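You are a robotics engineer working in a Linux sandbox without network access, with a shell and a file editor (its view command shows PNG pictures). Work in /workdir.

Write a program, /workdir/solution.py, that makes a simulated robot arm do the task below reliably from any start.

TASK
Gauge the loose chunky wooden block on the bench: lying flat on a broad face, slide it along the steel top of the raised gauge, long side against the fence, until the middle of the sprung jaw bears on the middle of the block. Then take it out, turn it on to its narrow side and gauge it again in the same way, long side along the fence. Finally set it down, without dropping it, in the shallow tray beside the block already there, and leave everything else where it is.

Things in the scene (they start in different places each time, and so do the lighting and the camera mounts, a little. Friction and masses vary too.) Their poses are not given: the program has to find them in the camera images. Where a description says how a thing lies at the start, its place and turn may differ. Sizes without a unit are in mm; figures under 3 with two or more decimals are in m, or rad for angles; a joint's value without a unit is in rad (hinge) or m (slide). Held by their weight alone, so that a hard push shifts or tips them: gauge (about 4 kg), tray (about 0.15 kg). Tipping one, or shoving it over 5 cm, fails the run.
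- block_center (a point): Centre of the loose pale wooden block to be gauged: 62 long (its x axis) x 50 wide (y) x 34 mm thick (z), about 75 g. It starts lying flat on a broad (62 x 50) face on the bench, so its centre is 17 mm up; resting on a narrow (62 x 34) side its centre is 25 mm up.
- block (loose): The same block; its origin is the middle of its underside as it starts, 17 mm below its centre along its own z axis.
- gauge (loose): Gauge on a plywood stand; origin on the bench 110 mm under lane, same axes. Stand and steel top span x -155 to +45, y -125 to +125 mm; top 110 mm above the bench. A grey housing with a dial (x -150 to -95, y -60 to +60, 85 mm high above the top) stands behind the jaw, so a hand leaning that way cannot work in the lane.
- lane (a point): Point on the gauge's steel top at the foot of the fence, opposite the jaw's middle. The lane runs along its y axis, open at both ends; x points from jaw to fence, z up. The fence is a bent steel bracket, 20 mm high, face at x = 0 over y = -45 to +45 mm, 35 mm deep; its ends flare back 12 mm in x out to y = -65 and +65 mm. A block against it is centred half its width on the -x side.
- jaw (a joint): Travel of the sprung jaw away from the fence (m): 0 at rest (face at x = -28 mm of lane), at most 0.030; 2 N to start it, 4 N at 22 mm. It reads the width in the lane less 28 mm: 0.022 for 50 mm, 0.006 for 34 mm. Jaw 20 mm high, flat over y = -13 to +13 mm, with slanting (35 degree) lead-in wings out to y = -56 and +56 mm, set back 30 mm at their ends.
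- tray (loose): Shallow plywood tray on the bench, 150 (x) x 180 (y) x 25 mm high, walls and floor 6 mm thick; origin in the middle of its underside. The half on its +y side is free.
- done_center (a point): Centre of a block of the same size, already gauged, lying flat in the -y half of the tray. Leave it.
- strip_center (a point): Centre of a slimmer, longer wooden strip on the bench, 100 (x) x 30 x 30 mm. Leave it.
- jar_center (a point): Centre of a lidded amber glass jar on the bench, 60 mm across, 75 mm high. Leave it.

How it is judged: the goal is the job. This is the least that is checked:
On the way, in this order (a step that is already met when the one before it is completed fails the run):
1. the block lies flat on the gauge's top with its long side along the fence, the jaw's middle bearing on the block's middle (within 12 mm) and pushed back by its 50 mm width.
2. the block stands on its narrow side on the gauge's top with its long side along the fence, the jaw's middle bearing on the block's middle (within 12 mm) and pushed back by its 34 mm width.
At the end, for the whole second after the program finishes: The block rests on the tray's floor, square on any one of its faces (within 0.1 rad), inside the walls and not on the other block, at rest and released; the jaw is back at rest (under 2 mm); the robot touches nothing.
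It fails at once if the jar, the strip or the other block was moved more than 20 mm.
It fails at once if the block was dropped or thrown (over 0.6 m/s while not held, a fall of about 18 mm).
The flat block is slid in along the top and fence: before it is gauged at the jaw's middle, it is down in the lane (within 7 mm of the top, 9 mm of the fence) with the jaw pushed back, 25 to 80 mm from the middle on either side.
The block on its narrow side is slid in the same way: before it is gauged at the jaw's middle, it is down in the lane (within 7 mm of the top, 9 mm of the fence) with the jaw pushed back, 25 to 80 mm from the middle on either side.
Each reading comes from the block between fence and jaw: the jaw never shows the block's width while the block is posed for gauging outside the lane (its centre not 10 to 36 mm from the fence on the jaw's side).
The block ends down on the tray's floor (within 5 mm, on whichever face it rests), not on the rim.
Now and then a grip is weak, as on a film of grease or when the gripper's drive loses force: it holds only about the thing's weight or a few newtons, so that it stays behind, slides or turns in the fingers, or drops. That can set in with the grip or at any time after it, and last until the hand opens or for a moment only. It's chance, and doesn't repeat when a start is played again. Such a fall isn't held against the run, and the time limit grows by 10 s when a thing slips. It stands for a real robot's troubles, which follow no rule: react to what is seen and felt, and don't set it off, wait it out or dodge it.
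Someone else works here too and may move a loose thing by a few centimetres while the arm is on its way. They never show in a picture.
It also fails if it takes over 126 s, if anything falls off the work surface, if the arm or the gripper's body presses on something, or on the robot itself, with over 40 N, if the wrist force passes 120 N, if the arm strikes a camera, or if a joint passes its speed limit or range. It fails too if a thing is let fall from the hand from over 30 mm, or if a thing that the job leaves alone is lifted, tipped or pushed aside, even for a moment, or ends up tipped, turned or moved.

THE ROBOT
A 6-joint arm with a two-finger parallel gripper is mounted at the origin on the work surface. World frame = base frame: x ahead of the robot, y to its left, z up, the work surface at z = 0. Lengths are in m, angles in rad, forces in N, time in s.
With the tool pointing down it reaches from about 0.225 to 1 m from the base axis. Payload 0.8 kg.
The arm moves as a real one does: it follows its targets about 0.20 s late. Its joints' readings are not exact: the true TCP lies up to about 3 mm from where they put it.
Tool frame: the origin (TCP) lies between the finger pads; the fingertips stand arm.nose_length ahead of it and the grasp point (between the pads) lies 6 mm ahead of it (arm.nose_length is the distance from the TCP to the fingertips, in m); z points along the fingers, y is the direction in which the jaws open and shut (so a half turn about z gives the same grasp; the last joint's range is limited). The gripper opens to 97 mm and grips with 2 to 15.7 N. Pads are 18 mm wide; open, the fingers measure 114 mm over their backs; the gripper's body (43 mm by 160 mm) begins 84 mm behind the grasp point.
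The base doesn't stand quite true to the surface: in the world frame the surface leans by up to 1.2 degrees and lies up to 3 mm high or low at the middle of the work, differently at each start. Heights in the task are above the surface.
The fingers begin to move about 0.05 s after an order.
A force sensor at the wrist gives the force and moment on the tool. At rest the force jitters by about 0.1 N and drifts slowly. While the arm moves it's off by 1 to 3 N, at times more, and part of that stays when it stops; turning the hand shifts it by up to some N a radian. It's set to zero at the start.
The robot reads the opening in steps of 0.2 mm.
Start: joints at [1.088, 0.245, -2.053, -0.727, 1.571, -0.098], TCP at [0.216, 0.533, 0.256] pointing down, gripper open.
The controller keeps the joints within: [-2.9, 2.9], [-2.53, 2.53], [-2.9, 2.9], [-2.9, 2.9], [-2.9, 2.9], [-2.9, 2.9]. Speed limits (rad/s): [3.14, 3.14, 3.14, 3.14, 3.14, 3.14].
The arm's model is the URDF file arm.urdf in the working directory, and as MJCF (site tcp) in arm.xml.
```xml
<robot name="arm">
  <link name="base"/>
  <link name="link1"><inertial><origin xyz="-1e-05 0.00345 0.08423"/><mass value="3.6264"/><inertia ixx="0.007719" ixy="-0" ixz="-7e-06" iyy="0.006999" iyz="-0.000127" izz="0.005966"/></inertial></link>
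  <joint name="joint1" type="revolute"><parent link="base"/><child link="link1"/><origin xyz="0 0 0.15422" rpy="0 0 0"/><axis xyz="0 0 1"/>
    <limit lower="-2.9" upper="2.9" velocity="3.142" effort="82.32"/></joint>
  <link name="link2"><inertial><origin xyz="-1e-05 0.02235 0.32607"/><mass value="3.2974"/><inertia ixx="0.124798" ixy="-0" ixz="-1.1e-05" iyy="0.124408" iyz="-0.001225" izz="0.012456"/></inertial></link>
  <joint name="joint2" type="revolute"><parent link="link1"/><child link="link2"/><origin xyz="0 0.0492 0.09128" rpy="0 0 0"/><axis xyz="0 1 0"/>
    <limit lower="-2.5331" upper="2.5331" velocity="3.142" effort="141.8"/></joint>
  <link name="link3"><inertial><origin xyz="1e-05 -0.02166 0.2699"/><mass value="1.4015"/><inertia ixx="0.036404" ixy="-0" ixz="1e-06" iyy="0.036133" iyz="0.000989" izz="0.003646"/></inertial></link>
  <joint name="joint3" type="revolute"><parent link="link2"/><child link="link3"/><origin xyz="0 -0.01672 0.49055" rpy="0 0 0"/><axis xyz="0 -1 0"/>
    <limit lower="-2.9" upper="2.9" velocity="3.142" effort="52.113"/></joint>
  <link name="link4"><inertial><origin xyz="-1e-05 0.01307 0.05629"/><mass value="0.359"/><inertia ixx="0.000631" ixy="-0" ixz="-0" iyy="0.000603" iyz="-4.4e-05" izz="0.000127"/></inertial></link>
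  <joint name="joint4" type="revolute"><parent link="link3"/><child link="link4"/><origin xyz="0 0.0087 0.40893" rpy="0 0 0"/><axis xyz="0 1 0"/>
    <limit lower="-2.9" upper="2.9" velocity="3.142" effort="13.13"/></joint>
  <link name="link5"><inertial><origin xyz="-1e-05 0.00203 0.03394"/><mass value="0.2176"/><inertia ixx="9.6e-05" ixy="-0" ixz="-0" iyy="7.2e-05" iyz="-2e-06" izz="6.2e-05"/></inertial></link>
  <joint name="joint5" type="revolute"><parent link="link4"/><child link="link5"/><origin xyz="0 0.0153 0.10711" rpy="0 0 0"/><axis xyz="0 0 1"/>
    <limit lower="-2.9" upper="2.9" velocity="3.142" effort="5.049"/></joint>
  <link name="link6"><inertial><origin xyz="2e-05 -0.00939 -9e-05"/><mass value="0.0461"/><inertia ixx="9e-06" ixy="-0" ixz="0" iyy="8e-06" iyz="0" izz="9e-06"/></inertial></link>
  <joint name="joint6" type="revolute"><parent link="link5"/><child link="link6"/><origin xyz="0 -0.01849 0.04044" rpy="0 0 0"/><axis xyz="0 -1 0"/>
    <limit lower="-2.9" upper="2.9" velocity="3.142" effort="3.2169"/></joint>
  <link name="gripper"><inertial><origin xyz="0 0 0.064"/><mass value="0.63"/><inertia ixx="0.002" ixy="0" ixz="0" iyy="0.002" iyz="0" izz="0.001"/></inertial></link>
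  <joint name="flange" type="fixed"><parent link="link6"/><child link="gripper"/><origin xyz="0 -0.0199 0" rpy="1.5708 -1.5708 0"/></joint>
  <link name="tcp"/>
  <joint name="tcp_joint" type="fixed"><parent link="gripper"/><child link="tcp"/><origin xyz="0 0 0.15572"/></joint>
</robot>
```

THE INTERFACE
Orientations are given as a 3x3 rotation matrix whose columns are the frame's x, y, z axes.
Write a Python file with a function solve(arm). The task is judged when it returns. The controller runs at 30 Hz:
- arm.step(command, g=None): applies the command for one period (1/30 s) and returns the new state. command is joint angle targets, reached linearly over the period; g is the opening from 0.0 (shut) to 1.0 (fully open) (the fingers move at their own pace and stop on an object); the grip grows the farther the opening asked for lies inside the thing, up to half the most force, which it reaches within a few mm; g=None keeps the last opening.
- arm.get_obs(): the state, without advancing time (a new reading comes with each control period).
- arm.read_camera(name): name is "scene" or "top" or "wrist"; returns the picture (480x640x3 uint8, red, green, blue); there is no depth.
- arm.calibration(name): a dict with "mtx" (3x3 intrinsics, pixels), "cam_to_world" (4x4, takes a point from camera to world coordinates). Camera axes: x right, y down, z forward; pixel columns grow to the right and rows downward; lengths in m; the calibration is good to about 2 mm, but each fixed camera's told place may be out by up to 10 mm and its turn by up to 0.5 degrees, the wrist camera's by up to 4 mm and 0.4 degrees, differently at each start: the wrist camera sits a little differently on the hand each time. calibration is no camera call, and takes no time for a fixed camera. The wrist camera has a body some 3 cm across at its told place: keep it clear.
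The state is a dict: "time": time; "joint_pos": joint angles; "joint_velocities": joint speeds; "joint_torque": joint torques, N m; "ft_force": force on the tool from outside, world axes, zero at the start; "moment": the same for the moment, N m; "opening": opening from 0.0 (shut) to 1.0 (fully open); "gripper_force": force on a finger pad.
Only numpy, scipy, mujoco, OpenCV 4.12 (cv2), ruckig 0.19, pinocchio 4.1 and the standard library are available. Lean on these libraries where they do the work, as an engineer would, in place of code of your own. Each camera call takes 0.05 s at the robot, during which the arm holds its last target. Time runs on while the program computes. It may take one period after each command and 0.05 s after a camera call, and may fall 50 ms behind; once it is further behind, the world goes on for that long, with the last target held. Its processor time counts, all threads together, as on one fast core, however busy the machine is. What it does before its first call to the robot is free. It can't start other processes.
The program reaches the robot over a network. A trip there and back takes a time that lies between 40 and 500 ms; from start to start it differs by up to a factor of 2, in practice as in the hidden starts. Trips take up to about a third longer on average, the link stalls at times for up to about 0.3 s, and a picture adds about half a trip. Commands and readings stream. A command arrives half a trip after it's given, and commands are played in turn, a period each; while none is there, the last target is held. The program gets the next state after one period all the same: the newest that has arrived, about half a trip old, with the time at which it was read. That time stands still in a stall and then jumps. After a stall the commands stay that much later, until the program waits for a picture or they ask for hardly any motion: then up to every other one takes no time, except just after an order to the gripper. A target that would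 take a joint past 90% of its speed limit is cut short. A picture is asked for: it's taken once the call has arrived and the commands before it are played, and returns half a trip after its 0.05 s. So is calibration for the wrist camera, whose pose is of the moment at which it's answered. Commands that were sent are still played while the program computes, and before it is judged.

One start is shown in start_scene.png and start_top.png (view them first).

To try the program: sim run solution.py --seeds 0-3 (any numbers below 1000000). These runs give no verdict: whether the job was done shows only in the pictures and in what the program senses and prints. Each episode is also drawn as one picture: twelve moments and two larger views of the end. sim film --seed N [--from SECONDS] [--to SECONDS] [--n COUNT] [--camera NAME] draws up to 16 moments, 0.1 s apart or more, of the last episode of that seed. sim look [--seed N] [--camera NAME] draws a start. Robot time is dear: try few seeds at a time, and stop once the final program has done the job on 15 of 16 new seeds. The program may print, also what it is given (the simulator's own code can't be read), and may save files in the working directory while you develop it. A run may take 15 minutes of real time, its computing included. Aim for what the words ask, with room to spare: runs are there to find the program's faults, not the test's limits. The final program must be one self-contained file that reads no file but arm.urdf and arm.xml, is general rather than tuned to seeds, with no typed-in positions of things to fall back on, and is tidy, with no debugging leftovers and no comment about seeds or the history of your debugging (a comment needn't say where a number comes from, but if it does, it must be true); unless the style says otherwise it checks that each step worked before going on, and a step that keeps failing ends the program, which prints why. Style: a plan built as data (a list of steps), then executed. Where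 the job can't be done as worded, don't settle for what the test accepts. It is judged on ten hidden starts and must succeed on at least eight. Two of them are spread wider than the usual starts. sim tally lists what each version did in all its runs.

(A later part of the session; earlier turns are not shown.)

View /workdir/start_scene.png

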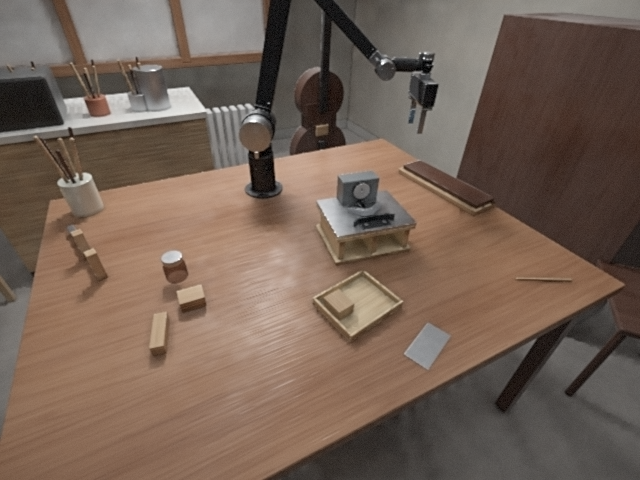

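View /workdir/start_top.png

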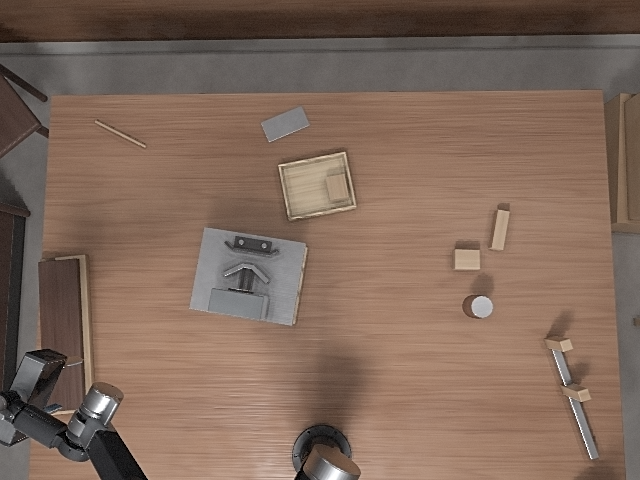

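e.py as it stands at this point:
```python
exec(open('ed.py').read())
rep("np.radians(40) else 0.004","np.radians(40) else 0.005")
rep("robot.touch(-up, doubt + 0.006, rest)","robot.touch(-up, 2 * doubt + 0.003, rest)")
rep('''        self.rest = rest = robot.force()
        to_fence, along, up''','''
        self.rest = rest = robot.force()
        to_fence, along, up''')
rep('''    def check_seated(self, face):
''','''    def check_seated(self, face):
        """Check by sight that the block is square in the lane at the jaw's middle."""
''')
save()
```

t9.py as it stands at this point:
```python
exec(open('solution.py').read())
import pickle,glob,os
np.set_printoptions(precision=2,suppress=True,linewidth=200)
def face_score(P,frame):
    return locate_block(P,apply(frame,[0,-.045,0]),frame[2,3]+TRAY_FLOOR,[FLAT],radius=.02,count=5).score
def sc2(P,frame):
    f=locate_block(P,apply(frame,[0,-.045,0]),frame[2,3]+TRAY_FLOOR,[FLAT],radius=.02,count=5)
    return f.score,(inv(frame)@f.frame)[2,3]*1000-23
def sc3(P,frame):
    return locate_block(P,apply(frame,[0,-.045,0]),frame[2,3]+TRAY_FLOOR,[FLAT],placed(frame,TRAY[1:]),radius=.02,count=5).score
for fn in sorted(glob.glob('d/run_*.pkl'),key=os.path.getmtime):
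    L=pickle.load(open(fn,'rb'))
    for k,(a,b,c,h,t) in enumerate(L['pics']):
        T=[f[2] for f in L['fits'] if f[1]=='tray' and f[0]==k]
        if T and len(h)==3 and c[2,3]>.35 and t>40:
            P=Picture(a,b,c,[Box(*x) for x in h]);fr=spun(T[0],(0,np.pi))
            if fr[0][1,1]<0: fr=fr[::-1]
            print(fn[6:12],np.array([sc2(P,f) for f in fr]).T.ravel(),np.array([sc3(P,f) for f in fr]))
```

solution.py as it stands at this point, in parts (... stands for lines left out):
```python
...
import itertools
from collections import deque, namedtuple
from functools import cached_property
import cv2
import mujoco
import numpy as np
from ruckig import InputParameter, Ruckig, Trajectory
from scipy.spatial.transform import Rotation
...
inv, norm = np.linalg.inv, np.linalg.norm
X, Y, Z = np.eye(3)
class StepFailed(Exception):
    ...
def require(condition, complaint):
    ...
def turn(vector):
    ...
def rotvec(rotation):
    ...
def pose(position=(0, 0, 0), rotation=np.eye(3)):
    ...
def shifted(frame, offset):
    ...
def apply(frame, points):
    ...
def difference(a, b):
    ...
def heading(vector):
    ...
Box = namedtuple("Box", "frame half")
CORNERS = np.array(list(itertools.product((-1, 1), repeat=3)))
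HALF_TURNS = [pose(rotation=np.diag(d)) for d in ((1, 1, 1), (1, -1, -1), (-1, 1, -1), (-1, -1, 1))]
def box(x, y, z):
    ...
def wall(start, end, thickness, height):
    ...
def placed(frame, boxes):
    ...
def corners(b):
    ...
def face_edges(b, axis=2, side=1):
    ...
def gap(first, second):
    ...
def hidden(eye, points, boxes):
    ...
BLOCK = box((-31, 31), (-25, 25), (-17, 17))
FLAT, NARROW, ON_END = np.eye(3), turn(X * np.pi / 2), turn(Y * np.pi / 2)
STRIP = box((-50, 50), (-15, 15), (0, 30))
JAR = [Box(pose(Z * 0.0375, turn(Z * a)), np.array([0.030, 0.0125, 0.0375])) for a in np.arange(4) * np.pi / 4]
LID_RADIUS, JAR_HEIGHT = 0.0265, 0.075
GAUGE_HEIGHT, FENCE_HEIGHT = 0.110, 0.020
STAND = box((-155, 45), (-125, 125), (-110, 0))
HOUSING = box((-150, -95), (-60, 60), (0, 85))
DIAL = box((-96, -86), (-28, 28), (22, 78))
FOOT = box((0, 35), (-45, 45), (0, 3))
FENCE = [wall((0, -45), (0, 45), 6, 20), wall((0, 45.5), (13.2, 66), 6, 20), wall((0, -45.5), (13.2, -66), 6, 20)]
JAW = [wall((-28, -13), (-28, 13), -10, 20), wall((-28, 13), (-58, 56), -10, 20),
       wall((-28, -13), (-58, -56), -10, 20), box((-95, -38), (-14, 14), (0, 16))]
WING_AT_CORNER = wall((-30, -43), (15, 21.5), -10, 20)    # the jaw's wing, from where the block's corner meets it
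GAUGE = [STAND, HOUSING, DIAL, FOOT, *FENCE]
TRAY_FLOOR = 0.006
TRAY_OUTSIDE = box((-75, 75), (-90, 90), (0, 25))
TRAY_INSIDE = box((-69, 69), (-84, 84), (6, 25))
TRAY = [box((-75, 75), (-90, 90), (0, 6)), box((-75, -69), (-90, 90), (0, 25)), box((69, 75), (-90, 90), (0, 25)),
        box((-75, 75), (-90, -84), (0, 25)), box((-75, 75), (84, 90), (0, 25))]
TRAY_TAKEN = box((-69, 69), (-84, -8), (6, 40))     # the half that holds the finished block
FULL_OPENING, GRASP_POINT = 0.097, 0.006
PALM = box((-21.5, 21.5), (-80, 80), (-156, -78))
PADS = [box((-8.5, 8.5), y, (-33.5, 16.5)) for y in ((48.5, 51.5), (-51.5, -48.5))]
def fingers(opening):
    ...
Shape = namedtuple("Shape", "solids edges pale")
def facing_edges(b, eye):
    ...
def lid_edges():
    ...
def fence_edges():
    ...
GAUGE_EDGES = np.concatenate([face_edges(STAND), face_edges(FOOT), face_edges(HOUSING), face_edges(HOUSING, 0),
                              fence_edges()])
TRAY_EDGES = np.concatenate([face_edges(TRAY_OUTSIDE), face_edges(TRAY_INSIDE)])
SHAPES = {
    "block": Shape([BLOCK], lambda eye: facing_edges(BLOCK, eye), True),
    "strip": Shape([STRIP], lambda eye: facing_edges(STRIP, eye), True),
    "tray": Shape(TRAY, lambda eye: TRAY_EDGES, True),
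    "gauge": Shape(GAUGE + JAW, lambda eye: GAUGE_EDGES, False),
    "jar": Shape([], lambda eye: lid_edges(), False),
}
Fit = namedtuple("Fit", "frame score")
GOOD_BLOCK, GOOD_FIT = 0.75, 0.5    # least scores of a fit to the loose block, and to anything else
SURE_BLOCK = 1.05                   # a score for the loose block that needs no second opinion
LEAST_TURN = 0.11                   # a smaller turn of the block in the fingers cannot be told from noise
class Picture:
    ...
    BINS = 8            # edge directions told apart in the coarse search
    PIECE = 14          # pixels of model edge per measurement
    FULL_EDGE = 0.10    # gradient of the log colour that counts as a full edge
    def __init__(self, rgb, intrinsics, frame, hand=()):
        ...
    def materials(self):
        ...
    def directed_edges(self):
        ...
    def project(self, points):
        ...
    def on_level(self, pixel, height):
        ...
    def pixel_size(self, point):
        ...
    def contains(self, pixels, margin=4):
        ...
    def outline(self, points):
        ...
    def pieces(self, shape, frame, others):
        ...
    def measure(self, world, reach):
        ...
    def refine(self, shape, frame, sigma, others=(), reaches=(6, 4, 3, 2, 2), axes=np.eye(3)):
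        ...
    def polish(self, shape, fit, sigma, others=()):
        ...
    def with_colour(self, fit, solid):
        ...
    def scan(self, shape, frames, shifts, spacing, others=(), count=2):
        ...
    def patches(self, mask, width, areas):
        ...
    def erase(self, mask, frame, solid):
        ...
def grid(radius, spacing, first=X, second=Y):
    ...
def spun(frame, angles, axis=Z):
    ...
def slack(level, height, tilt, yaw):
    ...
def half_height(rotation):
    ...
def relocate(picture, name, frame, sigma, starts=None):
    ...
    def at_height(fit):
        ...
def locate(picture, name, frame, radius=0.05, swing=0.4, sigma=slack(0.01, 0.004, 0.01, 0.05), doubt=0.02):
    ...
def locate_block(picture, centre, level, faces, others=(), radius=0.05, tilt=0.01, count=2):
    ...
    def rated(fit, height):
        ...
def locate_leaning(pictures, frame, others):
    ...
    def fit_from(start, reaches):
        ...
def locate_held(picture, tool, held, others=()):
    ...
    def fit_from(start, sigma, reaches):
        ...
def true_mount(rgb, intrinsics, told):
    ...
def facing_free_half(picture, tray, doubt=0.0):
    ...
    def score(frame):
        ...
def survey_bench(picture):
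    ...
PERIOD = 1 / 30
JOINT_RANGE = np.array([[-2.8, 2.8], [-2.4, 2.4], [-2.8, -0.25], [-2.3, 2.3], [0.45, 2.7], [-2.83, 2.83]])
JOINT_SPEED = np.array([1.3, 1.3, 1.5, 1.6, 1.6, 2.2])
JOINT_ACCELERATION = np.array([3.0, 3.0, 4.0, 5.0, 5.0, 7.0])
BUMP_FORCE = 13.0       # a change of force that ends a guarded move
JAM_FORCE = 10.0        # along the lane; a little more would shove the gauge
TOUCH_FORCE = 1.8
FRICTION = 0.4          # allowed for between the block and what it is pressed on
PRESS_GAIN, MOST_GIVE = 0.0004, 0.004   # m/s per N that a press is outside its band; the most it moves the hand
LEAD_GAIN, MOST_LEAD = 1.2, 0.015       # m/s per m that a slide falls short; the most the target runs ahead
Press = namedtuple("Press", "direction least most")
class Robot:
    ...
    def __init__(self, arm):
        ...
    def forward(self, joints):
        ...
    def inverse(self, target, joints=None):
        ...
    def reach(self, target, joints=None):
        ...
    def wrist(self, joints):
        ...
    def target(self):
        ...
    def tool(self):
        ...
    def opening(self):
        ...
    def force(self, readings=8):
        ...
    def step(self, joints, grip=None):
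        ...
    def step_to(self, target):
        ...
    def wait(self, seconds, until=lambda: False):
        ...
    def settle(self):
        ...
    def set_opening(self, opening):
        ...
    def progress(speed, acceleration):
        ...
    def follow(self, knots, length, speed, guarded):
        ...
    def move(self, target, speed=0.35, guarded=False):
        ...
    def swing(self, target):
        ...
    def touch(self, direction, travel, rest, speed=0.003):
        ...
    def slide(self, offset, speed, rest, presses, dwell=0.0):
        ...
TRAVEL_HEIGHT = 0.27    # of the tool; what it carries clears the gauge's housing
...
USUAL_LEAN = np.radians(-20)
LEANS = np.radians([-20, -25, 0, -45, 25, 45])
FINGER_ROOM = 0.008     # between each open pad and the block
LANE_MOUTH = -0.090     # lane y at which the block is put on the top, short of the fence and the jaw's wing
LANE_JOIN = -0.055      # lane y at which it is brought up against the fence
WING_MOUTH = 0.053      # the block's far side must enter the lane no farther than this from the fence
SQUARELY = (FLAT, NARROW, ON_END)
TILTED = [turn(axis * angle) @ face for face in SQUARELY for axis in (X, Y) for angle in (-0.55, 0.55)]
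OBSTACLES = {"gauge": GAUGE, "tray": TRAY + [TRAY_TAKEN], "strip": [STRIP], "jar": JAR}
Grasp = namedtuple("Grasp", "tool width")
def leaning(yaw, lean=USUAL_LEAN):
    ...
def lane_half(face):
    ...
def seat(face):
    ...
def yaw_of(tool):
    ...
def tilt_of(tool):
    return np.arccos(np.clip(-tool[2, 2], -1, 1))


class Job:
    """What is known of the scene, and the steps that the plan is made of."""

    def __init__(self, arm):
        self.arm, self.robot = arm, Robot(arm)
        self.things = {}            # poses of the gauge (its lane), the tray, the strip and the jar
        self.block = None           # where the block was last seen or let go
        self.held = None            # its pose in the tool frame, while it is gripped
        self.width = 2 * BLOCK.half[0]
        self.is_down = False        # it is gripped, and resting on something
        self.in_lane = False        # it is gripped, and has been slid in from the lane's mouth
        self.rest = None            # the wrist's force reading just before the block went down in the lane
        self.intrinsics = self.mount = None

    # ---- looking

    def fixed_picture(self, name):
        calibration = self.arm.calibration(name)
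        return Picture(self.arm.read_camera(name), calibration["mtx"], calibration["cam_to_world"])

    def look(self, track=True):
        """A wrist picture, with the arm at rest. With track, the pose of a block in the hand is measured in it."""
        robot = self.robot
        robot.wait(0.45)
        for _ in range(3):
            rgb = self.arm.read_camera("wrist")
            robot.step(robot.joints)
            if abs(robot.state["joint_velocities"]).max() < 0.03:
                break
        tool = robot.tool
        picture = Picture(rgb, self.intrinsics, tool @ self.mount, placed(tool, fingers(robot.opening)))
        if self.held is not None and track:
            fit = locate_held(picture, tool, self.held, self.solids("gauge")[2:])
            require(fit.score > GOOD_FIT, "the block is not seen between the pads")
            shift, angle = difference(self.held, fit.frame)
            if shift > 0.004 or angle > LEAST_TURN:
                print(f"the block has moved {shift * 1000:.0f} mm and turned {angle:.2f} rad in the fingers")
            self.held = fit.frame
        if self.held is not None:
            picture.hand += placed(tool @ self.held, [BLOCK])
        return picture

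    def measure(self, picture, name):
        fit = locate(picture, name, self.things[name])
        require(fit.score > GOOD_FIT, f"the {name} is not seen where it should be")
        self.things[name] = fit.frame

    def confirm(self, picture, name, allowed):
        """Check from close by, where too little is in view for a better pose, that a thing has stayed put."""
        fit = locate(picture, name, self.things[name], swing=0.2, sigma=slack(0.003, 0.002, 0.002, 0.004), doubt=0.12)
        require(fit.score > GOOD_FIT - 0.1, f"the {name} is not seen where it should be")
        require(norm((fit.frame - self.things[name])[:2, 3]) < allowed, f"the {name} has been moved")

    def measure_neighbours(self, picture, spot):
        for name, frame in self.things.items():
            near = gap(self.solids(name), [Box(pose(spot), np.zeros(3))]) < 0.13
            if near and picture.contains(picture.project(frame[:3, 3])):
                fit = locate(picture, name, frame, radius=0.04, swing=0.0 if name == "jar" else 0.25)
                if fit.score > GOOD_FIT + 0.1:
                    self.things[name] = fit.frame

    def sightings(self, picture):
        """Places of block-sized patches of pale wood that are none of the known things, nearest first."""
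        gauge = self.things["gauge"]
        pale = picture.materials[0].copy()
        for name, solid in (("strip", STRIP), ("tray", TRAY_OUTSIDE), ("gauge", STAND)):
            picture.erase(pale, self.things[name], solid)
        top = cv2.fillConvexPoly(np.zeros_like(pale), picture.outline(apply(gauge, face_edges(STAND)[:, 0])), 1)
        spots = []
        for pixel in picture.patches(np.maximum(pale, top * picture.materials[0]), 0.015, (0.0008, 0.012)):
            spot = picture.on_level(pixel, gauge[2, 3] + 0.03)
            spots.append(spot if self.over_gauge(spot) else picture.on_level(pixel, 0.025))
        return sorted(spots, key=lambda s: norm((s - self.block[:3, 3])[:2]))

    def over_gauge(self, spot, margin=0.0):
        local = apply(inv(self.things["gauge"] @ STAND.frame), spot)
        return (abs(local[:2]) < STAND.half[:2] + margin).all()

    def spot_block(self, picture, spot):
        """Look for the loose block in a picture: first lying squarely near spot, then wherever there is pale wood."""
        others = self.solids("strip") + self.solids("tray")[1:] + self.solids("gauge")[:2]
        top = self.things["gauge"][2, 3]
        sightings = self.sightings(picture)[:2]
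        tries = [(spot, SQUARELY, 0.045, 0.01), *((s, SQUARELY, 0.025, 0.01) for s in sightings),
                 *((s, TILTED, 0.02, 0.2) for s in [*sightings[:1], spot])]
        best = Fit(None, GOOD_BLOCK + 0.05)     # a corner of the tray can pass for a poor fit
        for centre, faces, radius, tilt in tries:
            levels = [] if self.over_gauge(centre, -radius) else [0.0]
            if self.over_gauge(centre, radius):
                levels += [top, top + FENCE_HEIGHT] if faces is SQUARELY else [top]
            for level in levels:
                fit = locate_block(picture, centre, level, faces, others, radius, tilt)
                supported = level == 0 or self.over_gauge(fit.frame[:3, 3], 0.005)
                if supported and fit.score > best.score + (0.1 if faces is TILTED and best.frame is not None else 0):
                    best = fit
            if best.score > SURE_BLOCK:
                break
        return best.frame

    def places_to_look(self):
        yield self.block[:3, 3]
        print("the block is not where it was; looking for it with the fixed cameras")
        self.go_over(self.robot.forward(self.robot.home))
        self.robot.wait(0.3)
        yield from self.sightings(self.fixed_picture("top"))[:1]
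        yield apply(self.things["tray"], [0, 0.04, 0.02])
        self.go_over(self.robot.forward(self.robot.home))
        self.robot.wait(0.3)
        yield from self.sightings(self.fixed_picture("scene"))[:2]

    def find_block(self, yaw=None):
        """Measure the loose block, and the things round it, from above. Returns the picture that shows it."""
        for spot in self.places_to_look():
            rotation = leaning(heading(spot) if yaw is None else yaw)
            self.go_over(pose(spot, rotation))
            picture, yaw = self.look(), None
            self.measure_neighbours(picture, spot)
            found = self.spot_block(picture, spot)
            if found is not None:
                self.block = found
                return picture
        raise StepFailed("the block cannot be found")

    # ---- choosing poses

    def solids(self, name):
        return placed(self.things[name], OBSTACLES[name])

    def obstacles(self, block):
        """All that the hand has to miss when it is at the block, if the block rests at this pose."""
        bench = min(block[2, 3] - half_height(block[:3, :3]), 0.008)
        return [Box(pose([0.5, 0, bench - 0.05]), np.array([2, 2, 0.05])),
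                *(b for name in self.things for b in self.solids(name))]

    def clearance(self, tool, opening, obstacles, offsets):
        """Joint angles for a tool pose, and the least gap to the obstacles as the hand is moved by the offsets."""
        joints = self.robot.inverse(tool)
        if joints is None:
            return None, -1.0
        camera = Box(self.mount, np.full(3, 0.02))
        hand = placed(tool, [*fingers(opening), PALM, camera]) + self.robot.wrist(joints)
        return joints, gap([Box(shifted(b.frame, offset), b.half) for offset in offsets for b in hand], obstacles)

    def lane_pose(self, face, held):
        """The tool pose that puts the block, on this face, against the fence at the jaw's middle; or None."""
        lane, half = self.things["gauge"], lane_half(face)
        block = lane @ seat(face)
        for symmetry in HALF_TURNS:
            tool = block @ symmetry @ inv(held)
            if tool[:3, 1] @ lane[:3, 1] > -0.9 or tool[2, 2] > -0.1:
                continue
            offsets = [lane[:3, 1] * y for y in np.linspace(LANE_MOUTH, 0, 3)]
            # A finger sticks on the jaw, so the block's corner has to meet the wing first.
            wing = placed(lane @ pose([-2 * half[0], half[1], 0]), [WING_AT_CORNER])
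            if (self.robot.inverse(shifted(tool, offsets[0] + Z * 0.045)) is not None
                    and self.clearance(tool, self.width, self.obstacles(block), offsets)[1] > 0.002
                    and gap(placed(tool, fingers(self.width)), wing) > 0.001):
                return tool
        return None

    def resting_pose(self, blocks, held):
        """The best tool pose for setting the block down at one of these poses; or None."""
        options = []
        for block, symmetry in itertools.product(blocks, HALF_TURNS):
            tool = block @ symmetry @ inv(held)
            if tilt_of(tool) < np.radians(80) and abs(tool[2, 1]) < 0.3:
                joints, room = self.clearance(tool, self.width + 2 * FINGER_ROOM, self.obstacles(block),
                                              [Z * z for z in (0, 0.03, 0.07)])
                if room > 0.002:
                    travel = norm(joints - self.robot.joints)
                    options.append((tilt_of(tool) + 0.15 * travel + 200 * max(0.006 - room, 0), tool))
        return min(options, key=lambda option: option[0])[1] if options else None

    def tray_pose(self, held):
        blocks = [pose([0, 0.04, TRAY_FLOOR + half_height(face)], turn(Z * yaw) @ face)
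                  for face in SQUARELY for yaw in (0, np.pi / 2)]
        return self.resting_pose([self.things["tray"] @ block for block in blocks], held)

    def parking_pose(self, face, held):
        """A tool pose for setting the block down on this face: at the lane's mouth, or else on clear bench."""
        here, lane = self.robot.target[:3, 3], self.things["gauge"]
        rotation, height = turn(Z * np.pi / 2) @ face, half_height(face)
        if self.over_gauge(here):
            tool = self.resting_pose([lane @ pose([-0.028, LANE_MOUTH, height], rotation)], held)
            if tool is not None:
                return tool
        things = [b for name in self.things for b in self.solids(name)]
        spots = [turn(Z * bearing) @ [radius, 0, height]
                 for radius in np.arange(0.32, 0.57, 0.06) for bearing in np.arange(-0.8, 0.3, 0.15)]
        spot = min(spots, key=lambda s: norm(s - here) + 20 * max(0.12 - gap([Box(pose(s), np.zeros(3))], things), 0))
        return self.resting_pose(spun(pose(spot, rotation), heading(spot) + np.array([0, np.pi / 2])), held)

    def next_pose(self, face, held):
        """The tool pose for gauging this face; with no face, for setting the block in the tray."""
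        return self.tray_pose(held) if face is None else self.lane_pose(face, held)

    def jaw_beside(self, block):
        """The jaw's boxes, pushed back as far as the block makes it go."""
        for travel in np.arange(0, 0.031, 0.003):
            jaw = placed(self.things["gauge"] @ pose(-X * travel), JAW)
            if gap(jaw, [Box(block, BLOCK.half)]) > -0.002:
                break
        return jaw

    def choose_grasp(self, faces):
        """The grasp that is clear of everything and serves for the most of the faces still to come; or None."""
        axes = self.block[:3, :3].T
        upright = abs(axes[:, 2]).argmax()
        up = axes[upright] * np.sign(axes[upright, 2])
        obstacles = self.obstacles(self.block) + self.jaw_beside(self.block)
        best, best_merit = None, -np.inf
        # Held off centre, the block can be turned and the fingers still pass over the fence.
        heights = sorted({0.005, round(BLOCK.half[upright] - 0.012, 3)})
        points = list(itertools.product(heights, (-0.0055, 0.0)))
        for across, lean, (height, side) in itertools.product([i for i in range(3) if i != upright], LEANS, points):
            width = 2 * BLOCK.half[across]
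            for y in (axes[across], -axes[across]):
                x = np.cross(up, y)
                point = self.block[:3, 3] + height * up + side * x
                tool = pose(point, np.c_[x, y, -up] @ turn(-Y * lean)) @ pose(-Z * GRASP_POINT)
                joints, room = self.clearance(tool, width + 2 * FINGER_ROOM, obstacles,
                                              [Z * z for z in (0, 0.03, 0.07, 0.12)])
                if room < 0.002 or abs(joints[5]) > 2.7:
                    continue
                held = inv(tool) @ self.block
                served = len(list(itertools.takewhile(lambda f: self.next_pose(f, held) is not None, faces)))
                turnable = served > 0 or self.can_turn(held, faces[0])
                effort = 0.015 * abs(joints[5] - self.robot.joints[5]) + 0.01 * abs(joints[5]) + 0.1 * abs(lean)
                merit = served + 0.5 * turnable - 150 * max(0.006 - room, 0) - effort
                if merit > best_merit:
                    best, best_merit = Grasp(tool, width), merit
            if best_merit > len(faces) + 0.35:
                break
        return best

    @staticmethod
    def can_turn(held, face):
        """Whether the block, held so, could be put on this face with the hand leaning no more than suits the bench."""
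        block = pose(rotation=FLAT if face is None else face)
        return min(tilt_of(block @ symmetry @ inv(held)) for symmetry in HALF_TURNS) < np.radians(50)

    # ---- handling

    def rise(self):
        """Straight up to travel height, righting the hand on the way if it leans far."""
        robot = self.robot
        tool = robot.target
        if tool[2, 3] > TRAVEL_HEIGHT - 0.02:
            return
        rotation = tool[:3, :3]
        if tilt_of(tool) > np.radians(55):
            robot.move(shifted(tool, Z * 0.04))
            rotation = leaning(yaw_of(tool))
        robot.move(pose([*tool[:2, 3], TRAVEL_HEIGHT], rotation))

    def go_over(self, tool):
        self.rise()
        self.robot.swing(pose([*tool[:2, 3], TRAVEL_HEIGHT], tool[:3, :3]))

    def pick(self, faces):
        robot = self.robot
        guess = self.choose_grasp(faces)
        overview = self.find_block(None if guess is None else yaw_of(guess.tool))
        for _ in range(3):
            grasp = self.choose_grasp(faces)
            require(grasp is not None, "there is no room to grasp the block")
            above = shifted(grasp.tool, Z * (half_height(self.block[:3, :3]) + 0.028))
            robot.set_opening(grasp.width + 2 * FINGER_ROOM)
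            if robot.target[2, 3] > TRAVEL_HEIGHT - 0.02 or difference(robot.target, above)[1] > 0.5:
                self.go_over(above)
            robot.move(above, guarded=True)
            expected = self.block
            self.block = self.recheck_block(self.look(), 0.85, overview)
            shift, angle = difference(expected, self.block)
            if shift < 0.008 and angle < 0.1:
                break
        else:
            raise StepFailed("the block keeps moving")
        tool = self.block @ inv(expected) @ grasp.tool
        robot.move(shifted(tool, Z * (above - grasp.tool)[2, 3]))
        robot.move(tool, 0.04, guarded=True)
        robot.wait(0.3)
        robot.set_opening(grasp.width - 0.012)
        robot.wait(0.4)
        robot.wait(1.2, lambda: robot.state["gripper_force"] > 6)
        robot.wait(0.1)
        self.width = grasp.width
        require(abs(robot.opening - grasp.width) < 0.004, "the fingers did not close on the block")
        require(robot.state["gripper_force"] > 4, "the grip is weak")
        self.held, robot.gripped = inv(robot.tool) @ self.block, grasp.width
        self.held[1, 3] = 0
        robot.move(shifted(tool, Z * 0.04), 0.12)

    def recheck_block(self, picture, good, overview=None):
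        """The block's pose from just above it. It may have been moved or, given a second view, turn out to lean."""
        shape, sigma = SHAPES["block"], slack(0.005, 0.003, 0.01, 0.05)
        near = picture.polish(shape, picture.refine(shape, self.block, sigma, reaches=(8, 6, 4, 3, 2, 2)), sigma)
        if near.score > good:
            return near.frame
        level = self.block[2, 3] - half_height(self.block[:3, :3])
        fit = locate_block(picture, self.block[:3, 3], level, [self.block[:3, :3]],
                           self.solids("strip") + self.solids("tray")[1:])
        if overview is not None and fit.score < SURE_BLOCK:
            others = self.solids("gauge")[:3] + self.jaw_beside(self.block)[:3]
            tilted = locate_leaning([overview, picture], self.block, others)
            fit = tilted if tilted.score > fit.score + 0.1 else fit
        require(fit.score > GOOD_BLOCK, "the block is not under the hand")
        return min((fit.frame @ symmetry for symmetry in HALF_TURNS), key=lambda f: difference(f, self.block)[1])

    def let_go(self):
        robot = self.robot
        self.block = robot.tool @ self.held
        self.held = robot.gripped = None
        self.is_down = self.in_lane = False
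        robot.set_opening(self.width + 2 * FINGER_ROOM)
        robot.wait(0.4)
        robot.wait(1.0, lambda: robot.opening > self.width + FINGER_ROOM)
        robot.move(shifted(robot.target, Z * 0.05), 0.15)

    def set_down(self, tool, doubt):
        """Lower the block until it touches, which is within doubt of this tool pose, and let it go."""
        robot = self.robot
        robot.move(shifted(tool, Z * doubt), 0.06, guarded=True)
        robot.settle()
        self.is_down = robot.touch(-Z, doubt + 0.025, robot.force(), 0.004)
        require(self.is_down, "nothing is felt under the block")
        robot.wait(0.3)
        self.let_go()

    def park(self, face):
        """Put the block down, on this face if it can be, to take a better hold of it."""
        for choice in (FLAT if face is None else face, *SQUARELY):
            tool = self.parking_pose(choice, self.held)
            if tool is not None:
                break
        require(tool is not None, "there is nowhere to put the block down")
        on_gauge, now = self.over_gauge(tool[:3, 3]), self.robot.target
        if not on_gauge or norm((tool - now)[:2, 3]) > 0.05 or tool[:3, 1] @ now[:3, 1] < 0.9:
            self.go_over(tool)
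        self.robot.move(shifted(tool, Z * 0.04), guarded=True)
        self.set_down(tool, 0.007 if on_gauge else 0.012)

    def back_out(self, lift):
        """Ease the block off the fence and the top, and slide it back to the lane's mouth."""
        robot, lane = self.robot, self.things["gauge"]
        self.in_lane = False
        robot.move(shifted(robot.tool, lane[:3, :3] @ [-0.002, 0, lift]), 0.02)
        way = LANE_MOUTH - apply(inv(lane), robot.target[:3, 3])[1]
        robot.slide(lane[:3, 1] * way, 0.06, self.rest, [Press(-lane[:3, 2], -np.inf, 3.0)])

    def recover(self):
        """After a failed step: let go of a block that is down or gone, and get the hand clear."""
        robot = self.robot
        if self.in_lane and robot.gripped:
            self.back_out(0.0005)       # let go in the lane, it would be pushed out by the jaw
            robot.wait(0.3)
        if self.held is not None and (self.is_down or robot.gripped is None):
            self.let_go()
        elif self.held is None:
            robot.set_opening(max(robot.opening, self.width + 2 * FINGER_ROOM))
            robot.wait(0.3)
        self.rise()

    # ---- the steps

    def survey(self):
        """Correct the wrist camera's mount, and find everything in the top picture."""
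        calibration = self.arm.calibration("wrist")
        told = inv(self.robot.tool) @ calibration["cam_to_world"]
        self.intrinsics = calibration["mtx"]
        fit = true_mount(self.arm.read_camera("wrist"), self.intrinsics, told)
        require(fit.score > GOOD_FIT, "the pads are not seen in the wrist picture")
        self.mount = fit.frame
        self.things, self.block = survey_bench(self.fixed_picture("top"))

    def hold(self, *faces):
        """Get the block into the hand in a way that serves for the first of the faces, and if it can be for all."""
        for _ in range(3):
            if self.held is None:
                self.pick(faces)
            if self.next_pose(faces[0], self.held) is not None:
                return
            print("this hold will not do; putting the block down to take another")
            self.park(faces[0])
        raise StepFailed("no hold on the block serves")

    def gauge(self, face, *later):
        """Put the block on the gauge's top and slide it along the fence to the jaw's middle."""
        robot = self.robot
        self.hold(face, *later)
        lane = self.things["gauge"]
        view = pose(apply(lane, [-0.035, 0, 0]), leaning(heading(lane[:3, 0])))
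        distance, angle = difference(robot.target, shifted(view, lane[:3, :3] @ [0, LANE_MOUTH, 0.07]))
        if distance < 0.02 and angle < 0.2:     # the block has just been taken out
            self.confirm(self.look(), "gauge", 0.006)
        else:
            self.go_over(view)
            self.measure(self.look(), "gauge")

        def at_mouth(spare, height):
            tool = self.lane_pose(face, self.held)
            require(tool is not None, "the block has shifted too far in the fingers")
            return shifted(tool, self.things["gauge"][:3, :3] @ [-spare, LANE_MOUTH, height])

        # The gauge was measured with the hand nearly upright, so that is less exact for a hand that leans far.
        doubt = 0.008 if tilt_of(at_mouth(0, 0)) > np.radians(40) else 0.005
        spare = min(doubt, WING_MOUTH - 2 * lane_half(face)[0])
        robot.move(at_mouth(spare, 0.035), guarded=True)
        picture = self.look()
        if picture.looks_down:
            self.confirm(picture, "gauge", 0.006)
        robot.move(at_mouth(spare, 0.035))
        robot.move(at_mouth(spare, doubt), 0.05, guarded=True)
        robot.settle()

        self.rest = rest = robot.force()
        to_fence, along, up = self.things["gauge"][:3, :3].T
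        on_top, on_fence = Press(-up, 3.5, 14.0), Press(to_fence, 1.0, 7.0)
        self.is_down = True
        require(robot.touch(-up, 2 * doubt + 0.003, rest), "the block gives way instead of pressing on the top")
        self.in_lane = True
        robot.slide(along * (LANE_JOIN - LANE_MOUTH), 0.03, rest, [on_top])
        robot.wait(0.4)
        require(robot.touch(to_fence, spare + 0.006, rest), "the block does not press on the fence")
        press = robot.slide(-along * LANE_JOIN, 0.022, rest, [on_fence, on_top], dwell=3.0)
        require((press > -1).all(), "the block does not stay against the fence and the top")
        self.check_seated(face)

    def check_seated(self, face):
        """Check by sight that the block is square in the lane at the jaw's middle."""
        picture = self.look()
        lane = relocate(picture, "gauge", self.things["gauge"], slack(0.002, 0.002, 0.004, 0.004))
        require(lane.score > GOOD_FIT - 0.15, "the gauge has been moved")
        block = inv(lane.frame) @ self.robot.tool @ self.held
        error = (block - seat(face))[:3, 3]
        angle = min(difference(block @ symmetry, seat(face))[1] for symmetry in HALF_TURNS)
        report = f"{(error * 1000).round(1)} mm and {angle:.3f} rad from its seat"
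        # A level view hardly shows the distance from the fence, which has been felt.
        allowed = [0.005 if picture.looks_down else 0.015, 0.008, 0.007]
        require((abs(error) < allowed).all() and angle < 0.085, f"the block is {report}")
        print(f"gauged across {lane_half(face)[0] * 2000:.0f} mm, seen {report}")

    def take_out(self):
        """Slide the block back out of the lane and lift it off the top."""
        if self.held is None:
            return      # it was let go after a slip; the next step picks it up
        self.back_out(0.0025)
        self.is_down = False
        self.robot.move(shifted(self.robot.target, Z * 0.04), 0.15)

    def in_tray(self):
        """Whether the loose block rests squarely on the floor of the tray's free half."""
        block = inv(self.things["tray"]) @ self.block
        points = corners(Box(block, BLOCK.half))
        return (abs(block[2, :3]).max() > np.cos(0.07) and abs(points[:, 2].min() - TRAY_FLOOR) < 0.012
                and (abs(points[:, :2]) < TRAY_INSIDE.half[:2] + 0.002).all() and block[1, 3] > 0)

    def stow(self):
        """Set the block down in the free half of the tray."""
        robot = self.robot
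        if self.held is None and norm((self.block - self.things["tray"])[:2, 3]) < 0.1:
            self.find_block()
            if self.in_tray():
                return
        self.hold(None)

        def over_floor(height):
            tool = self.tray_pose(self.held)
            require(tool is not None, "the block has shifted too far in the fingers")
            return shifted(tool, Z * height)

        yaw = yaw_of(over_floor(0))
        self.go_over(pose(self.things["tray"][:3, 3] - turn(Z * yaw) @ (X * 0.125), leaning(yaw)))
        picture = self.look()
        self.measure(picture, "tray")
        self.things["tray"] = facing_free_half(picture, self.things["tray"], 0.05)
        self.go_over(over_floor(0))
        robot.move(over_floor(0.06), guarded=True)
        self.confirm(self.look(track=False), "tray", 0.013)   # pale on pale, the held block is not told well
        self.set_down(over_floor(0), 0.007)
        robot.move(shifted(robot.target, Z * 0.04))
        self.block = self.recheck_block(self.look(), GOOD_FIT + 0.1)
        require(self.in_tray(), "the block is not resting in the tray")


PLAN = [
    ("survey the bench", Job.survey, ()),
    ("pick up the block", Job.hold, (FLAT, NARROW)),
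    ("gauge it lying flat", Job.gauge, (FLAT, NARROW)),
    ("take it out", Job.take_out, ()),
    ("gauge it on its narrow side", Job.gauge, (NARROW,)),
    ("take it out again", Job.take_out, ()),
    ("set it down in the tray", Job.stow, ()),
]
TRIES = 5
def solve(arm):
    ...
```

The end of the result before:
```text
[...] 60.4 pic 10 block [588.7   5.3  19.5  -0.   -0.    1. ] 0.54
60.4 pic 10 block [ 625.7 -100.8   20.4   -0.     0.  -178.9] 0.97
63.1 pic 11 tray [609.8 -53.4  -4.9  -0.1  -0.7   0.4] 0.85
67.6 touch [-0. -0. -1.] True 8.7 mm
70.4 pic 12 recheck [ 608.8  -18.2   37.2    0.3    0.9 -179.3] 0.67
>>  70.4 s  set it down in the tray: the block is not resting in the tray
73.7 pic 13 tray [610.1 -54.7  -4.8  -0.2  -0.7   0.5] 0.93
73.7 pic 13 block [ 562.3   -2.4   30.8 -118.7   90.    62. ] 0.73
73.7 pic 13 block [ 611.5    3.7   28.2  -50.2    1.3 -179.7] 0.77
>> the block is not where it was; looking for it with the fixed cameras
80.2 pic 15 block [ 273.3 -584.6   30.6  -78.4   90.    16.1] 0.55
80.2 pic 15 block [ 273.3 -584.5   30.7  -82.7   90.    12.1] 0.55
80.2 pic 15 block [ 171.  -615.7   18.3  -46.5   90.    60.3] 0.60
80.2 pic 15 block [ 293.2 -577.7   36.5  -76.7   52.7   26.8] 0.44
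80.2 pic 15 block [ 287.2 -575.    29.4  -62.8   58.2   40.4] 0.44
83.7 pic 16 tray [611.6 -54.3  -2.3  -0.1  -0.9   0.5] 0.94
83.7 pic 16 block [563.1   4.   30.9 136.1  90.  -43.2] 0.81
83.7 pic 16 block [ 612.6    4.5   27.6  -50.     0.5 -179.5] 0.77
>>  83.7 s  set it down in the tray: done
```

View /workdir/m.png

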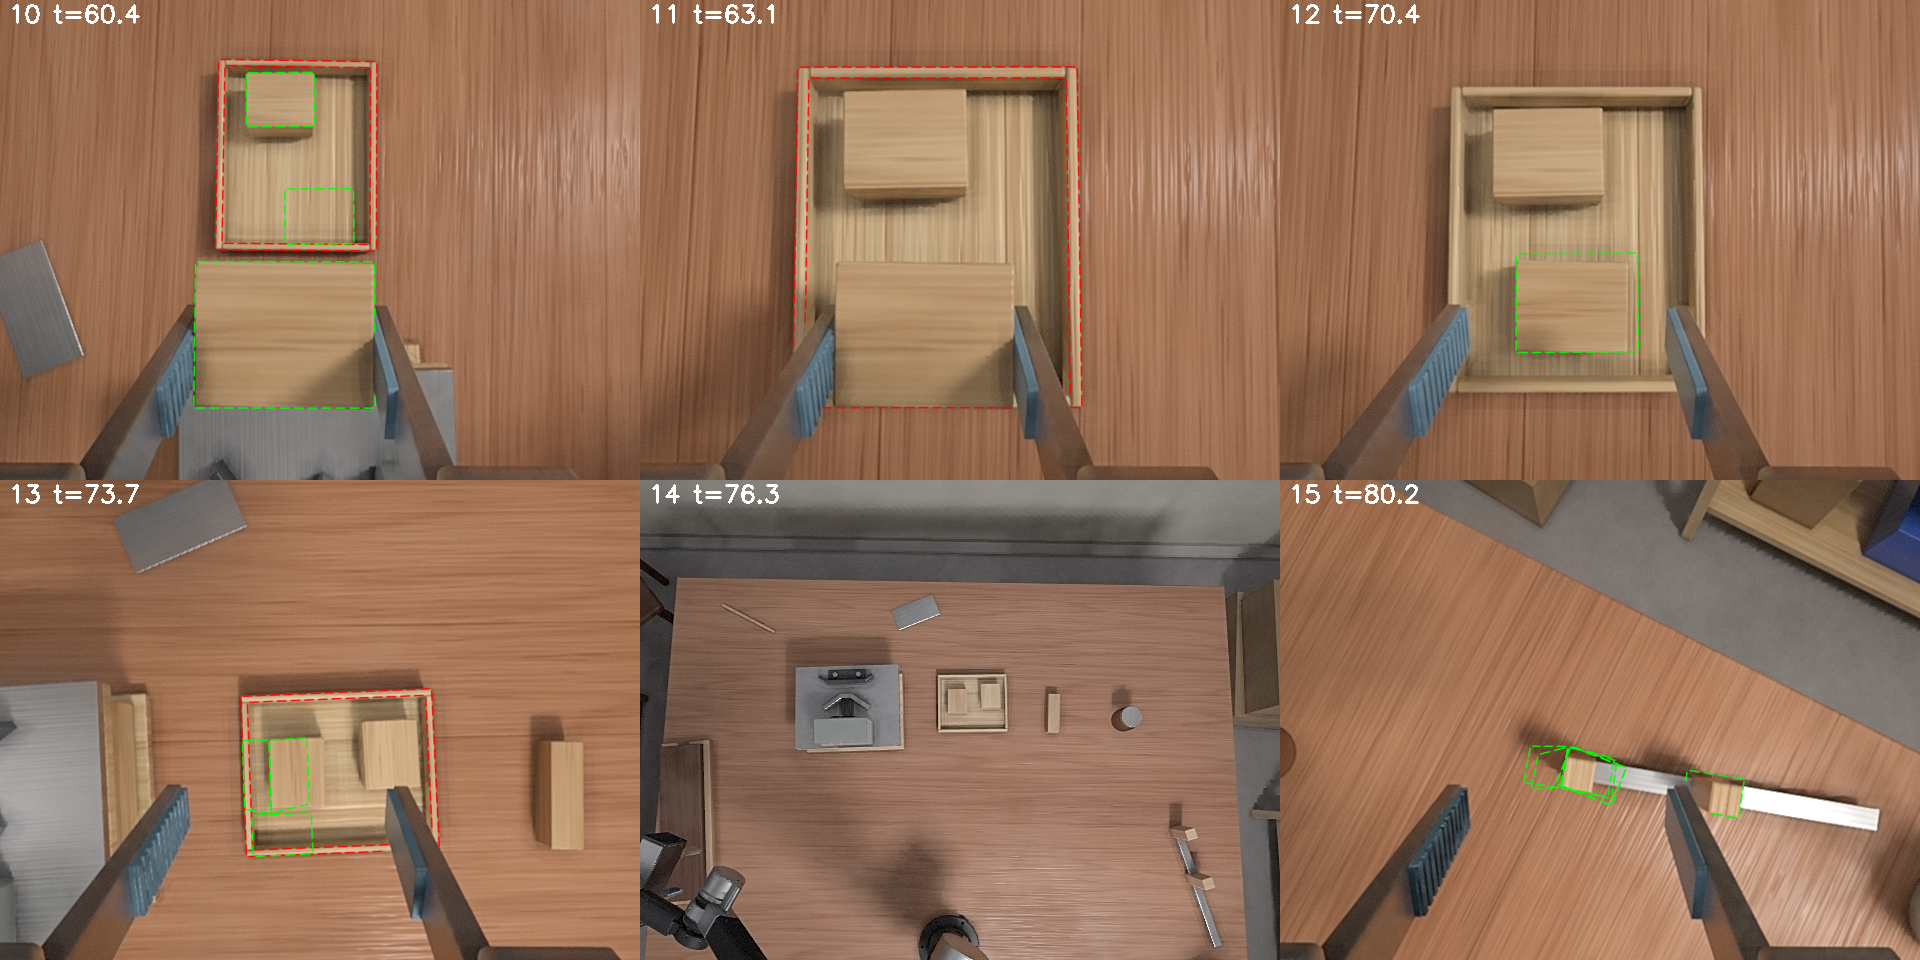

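```bash
cd /workdir && cat > t10.py <<'EOF'
exec(open('solution.py').read())
import pickle,glob,os
np.set_printoptions(precision=2,suppress=True,linewidth=200)
m=mujoco.MjModel.from_xml_path('arm.xml');d=mujoco.MjData(m)
def fk(q):
    d.qpos[:]=q;mujoco.mj_kinematics(m,d);return pose(d.site_xpos[0],d.site_xmat[0].reshape(3,3))
sh=SHAPES['block'];sig=slack(.003,.001,.003,.02)
def check(P,B):
    return max((P.refine(sh,shifted(B,o),sig,reaches=(4,3,2,2)) for o in grid(.002,.002)),key=lambda f:f.score)
for fn in sorted(glob.glob('d/run_*.pkl'),key=os.path.getmtime):
    L=pickle.load(open(fn,'rb'))
    k=[f[0] for f in L['fits'] if f[1]=='tray' and len(L['pics'][f[0]][3])==3]
    if len(k)<2 or k[-1]+1>=len(L['pics']):continue
    w,lo=k[-2:];T=[f[2] for f in L['fits'] if f[1]=='tray' and f[0]==w][0]
    a,b,c,h,t=L['pics'][lo];tl=fk([s for s in L['steps'] if s[2]['time']<=t][-1][2]['joint_pos']);H=inv(tl)@h[2][0]
    S=[s for s in L['steps'] if s[2]['time']>t and s[1] is not None]
    if not S: continue
    B=fk(S[0][2]['joint_pos'])@H
    a,b,c,h,t=L['pics'][lo+1];P=Picture(a,b,c,[Box(*x) for x in h]);r=check(P,B)
    a,b,c,h,t=L['pics'][w];Q=Picture(a,b,c,[Box(*x) for x in h])
    loc=inv(T)@B
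    print(fn[6:12],'low corner %.1f'%(corners(Box(loc,BLOCK.half))[:,2].min()*1000-6),'tilt %.2f'%np.arccos(abs(loc[2,:3]).max()),'seen %.2f'%r.score,(r.frame-B)[:3,3]*1000,'empty %.2f'%check(Q,B).score)
    if '016528' in fn:
        for k in (13,16):
            a,b,c,h,t=L['pics'][k];P=Picture(a,b,c,[Box(*x) for x in h]);print(k,check(P,B).score)
            for cnt in (2,6):
                r=locate_block(P,B[:3,3],T[2,3]+.006,[FLAT],placed(T,TRAY[1:]+[TRAY_TAKEN]),.045,count=cnt);print(r.score,(r.frame-B)[:3,3]*1000)
EOF
python t10.py
```

```text
256672 low corner 2.6 tilt 0.00 seen 0.91 [ 0.29 -0.98 -1.58] empty 0.26
156944 low corner -18.8 tilt 0.00 seen 0.92 [-1.06 -1.76  0.06] empty 0.29
369177 low corner -2.1 tilt 0.00 seen 0.93 [-0.01  0.13 -0.43] empty 0.45
388309 low corner -2.2 tilt 0.00 seen 0.76 [ 0.63 -0.99 -0.3 ] empty 0.41
975785 low corner -0.7 tilt 0.00 seen 0.85 [ 1.51  0.39 -0.14] empty 0.37
775069 low corner -0.3 tilt 0.00 seen 0.77 [ 0.3   0.04 -0.09] empty 0.55
750441 low corner -3.9 tilt 0.00 seen 0.76 [ 1.3   0.24 -0.37] empty 0.35
861268 low corner 2.2 tilt 0.00 seen 0.55 [ 0.39 -5.24 -0.25] empty 0.25
795076 low corner -0.5 tilt 0.00 seen 0.74 [ 1.52 -0.39 -0.02] empty 0.32
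831155 low corner 1.2 tilt 0.00 seen 0.78 [ 0.9  -1.56 -1.32] empty 0.33
795972 low corner -2.8 tilt 0.01 seen 0.64 [ 0.87  0.42 -0.39] empty 0.38
832299 low corner -1.9 tilt 0.00 seen 0.92 [ 0.63  0.1  -0.41] empty 0.44
844804 low corner -3.6 tilt 0.00 seen 0.66 [ 1.15  0.95 -0.24] empty 0.26
052559 low corner -2.5 tilt 0.00 seen 0.89 [ 0.04  0.19 -0.16] empty 0.33
337228 low corner 1.0 tilt 0.00 seen 0.69 [ 1.54  0.16 -0.6 ] empty 0.26
459391 low corner -1.8 tilt 0.00 seen 0.78 [ 0.96 -0.2  -0.41] empty 0.41
512388 low corner -0.8 tilt 0.02 seen 0.75 [ 1.67  0.69 -0.92] empty 0.33
504398 low corner -3.7 tilt 0.00 seen 0.85 [ 1.07  0.13 -0.15] empty 0.44
447487 low corner -1.4 tilt 0.00 seen 0.76 [ 1.76 -0.67  0.07] empty 0.30
743393 low corner -2.0 tilt 0.00 seen 0.57 [0.24 1.85 0.01] empty 0.24
016528 low corner -1.9 tilt 0.00 seen 0.66 [ 1.09 -0.14 -0.53] empty 0.44
13 0.6264557477517294
0.6922768416991287 [  0.21  -0.76 -11.79]
0.6922768416991287 [  0.21  -0.76 -11.79]
16 0.671209449836301
0.6917481596570342 [ 1.26 -2.7  15.69]
0.6917481596570342 [ 1.26 -2.7  15.69]
```

```bash
cd /workdir && cat > e.py <<'EOF'
exec(open('ed.py').read())
rep('''        robot.move(shifted(robot.target, Z * 0.04))
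        self.block = self.recheck_block(self.look(), GOOD_FIT + 0.1)
        require(self.in_tray(), "the block is not resting in the tray")
''','''        robot.move(shifted(robot.target, Z * 0.04))
        require(self.in_tray(), "the block did not come down on the tray's floor")

    def check_stowed(self):
        """Check by sight that the block has stayed where it came to rest."""
        picture, sigma = self.look(), slack(0.003, 0.001, 0.003, 0.02)
        fits = [picture.refine(SHAPES["block"], shifted(self.block, offset), sigma, reaches=(4, 3, 2, 2))
                for offset in grid(0.002, 0.002)]
        require(max(fit.score for fit in fits) > GOOD_FIT, "the block is not seen in the tray")
''')
rep('''    ("set it down in the tray", Job.stow, ()),
''','''    ("set it down in the tray", Job.stow, ()),
    ("see it resting there", Job.check_stowed, ()),
''')
rep("abs(points[:, 2].min() - TRAY_FLOOR) < 0.012","points[:, 2].min() < TRAY_FLOOR + 0.012")
rep("self.recheck_block(self.look(), 0.85, overview)","self.recheck_block(self.look(), overview)")
rep('''def recheck_block(self, picture, good, overview=None):
        """The block's pose from just above it. It may have been moved or, given a second view, turn out to lean."""''','''def recheck_block(self, picture, overview):
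        """The block's pose from just above it. It may have been moved since the overview, or turn out to lean."""''')
rep("if near.score > good:","if near.score > GOOD_BLOCK + 0.1:")
rep("if overview is not None and fit.score < SURE_BLOCK:","if fit.score < SURE_BLOCK:")
save()
EOF
python e.py; md5sum solution.py; sim run solution.py --seeds 204-209 | tee v2.txt | grep -v "printed\|survey\|pick up the block: done\|take it out\( again\)\?: done\|gauge it.*: done"
```

```text
fce00063fdd80e31b5a9f53022da4279  solution.py
seed 204: ran (70.03 s, 1.51 s of it while the program computed)
  peaks (forces smoothed over 0.04 s; joint_speed as a share of its limit): {'wrist_N': 17.07, 'joint_speed': 0.69}
    gauged across 50 mm, seen [-0.   0.1  0.1] mm and 0.004 rad from its seat
    gauged across 34 mm, seen [-0.7 -0.1  0.8] mm and 0.024 rad from its seat
     67.7 s  set it down in the tray: done
     68.5 s  see it resting there: done
seed 205: ran (72.98 s, 1.62 s of it while the program computed)
  peaks (forces smoothed over 0.04 s; joint_speed as a share of its limit): {'wrist_N': 16.18, 'joint_speed': 0.69}; upsets: ['block was moved 21 mm at 5.7 s']
    gauged across 50 mm, seen [ 0.2  0.2 -0.3] mm and 0.006 rad from its seat
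    gauged across 34 mm, seen [-2.5  1.2  1.1] mm and 0.021 rad from its seat
     70.5 s  set it down in the tray: done
     71.5 s  see it resting there: done
seed 206: ran (75.23 s, 1.58 s of it while the program computed)
  peaks (forces smoothed over 0.04 s; joint_speed as a share of its limit): {'wrist_N': 15.55, 'joint_speed': 0.64}; upsets: ['block was moved 22 mm at 6.2 s']
    gauged across 50 mm, seen [-0.2  1.  -0.2] mm and 0.003 rad from its seat
    gauged across 34 mm, seen [-1.1  0.7  1. ] mm and 0.019 rad from its seat
     72.6 s  set it down in the tray: done
     73.6 s  see it resting there: done
seed 207: ran (81.44 s, 1.8 s of it while the program computed)
  peaks (forces smoothed over 0.04 s; joint_speed as a share of its limit): {'wrist_N': 17.55, 'joint_speed': 0.69}; upsets: ['block was moved 16 mm at 3.5 s']
     10.6 s  gauge it lying flat: the block has left the fingers
    gauged across 50 mm, seen [-0.1 -0.4 -0.5] mm and 0.008 rad from its seat
    gauged across 34 mm, seen [ 1.1 -0.6  0.1] mm and 0.025 rad from its seat
     78.9 s  set it down in the tray: done
     79.9 s  see it resting there: done
seed 208: ran (68.68 s, 1.73 s of it while the program computed)
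  peaks (forces smoothed over 0.04 s; joint_speed as a share of its limit): {'wrist_N': 6.46, 'joint_speed': 0.67}
    the block has moved 5 mm and turned 0.00 rad in the fingers
    gauged across 50 mm, seen [ 0.1  0.5 -0.1] mm and 0.001 rad from its seat
    gauged across 34 mm, seen [0.1 0.6 0.8] mm and 0.015 rad from its seat
     66.3 s  set it down in the tray: done
     67.2 s  see it resting there: done
seed 209: ran (105.63 s, 2.62 s of it while the program computed)
  peaks (forces smoothed over 0.04 s; joint_speed as a share of its limit): {'wrist_N': 18.43, 'joint_speed': 0.7}
    gauged across 50 mm, seen [ 0.1 -0.4 -1. ] mm and 0.007 rad from its seat
    the block has moved 3 mm and turned 0.23 rad in the fingers
     53.2 s  gauge it on its narrow side: the block is [ 1.8  0.1 -1.9] mm and 0.210 rad from its seat
    gauged across 34 mm, seen [ 0.2 -0.6 -1.2] mm and 0.011 rad from its seat
    103.1 s  set it down in the tray: done
    104.1 s  see it resting there: done
seed 204 drawn, picture: /workdir/pics/film_59_204.png
seed 205 drawn, picture: /workdir/pics/film_59_205.png
seed 206 drawn, picture: /workdir/pics/film_59_206.png
seed 207 drawn, picture: /workdir/pics/film_59_207.png
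seed 208 drawn, picture: /workdir/pics/film_59_208.png
seed 209 drawn, picture: /workdir/pics/film_59_209.png
6 run
```

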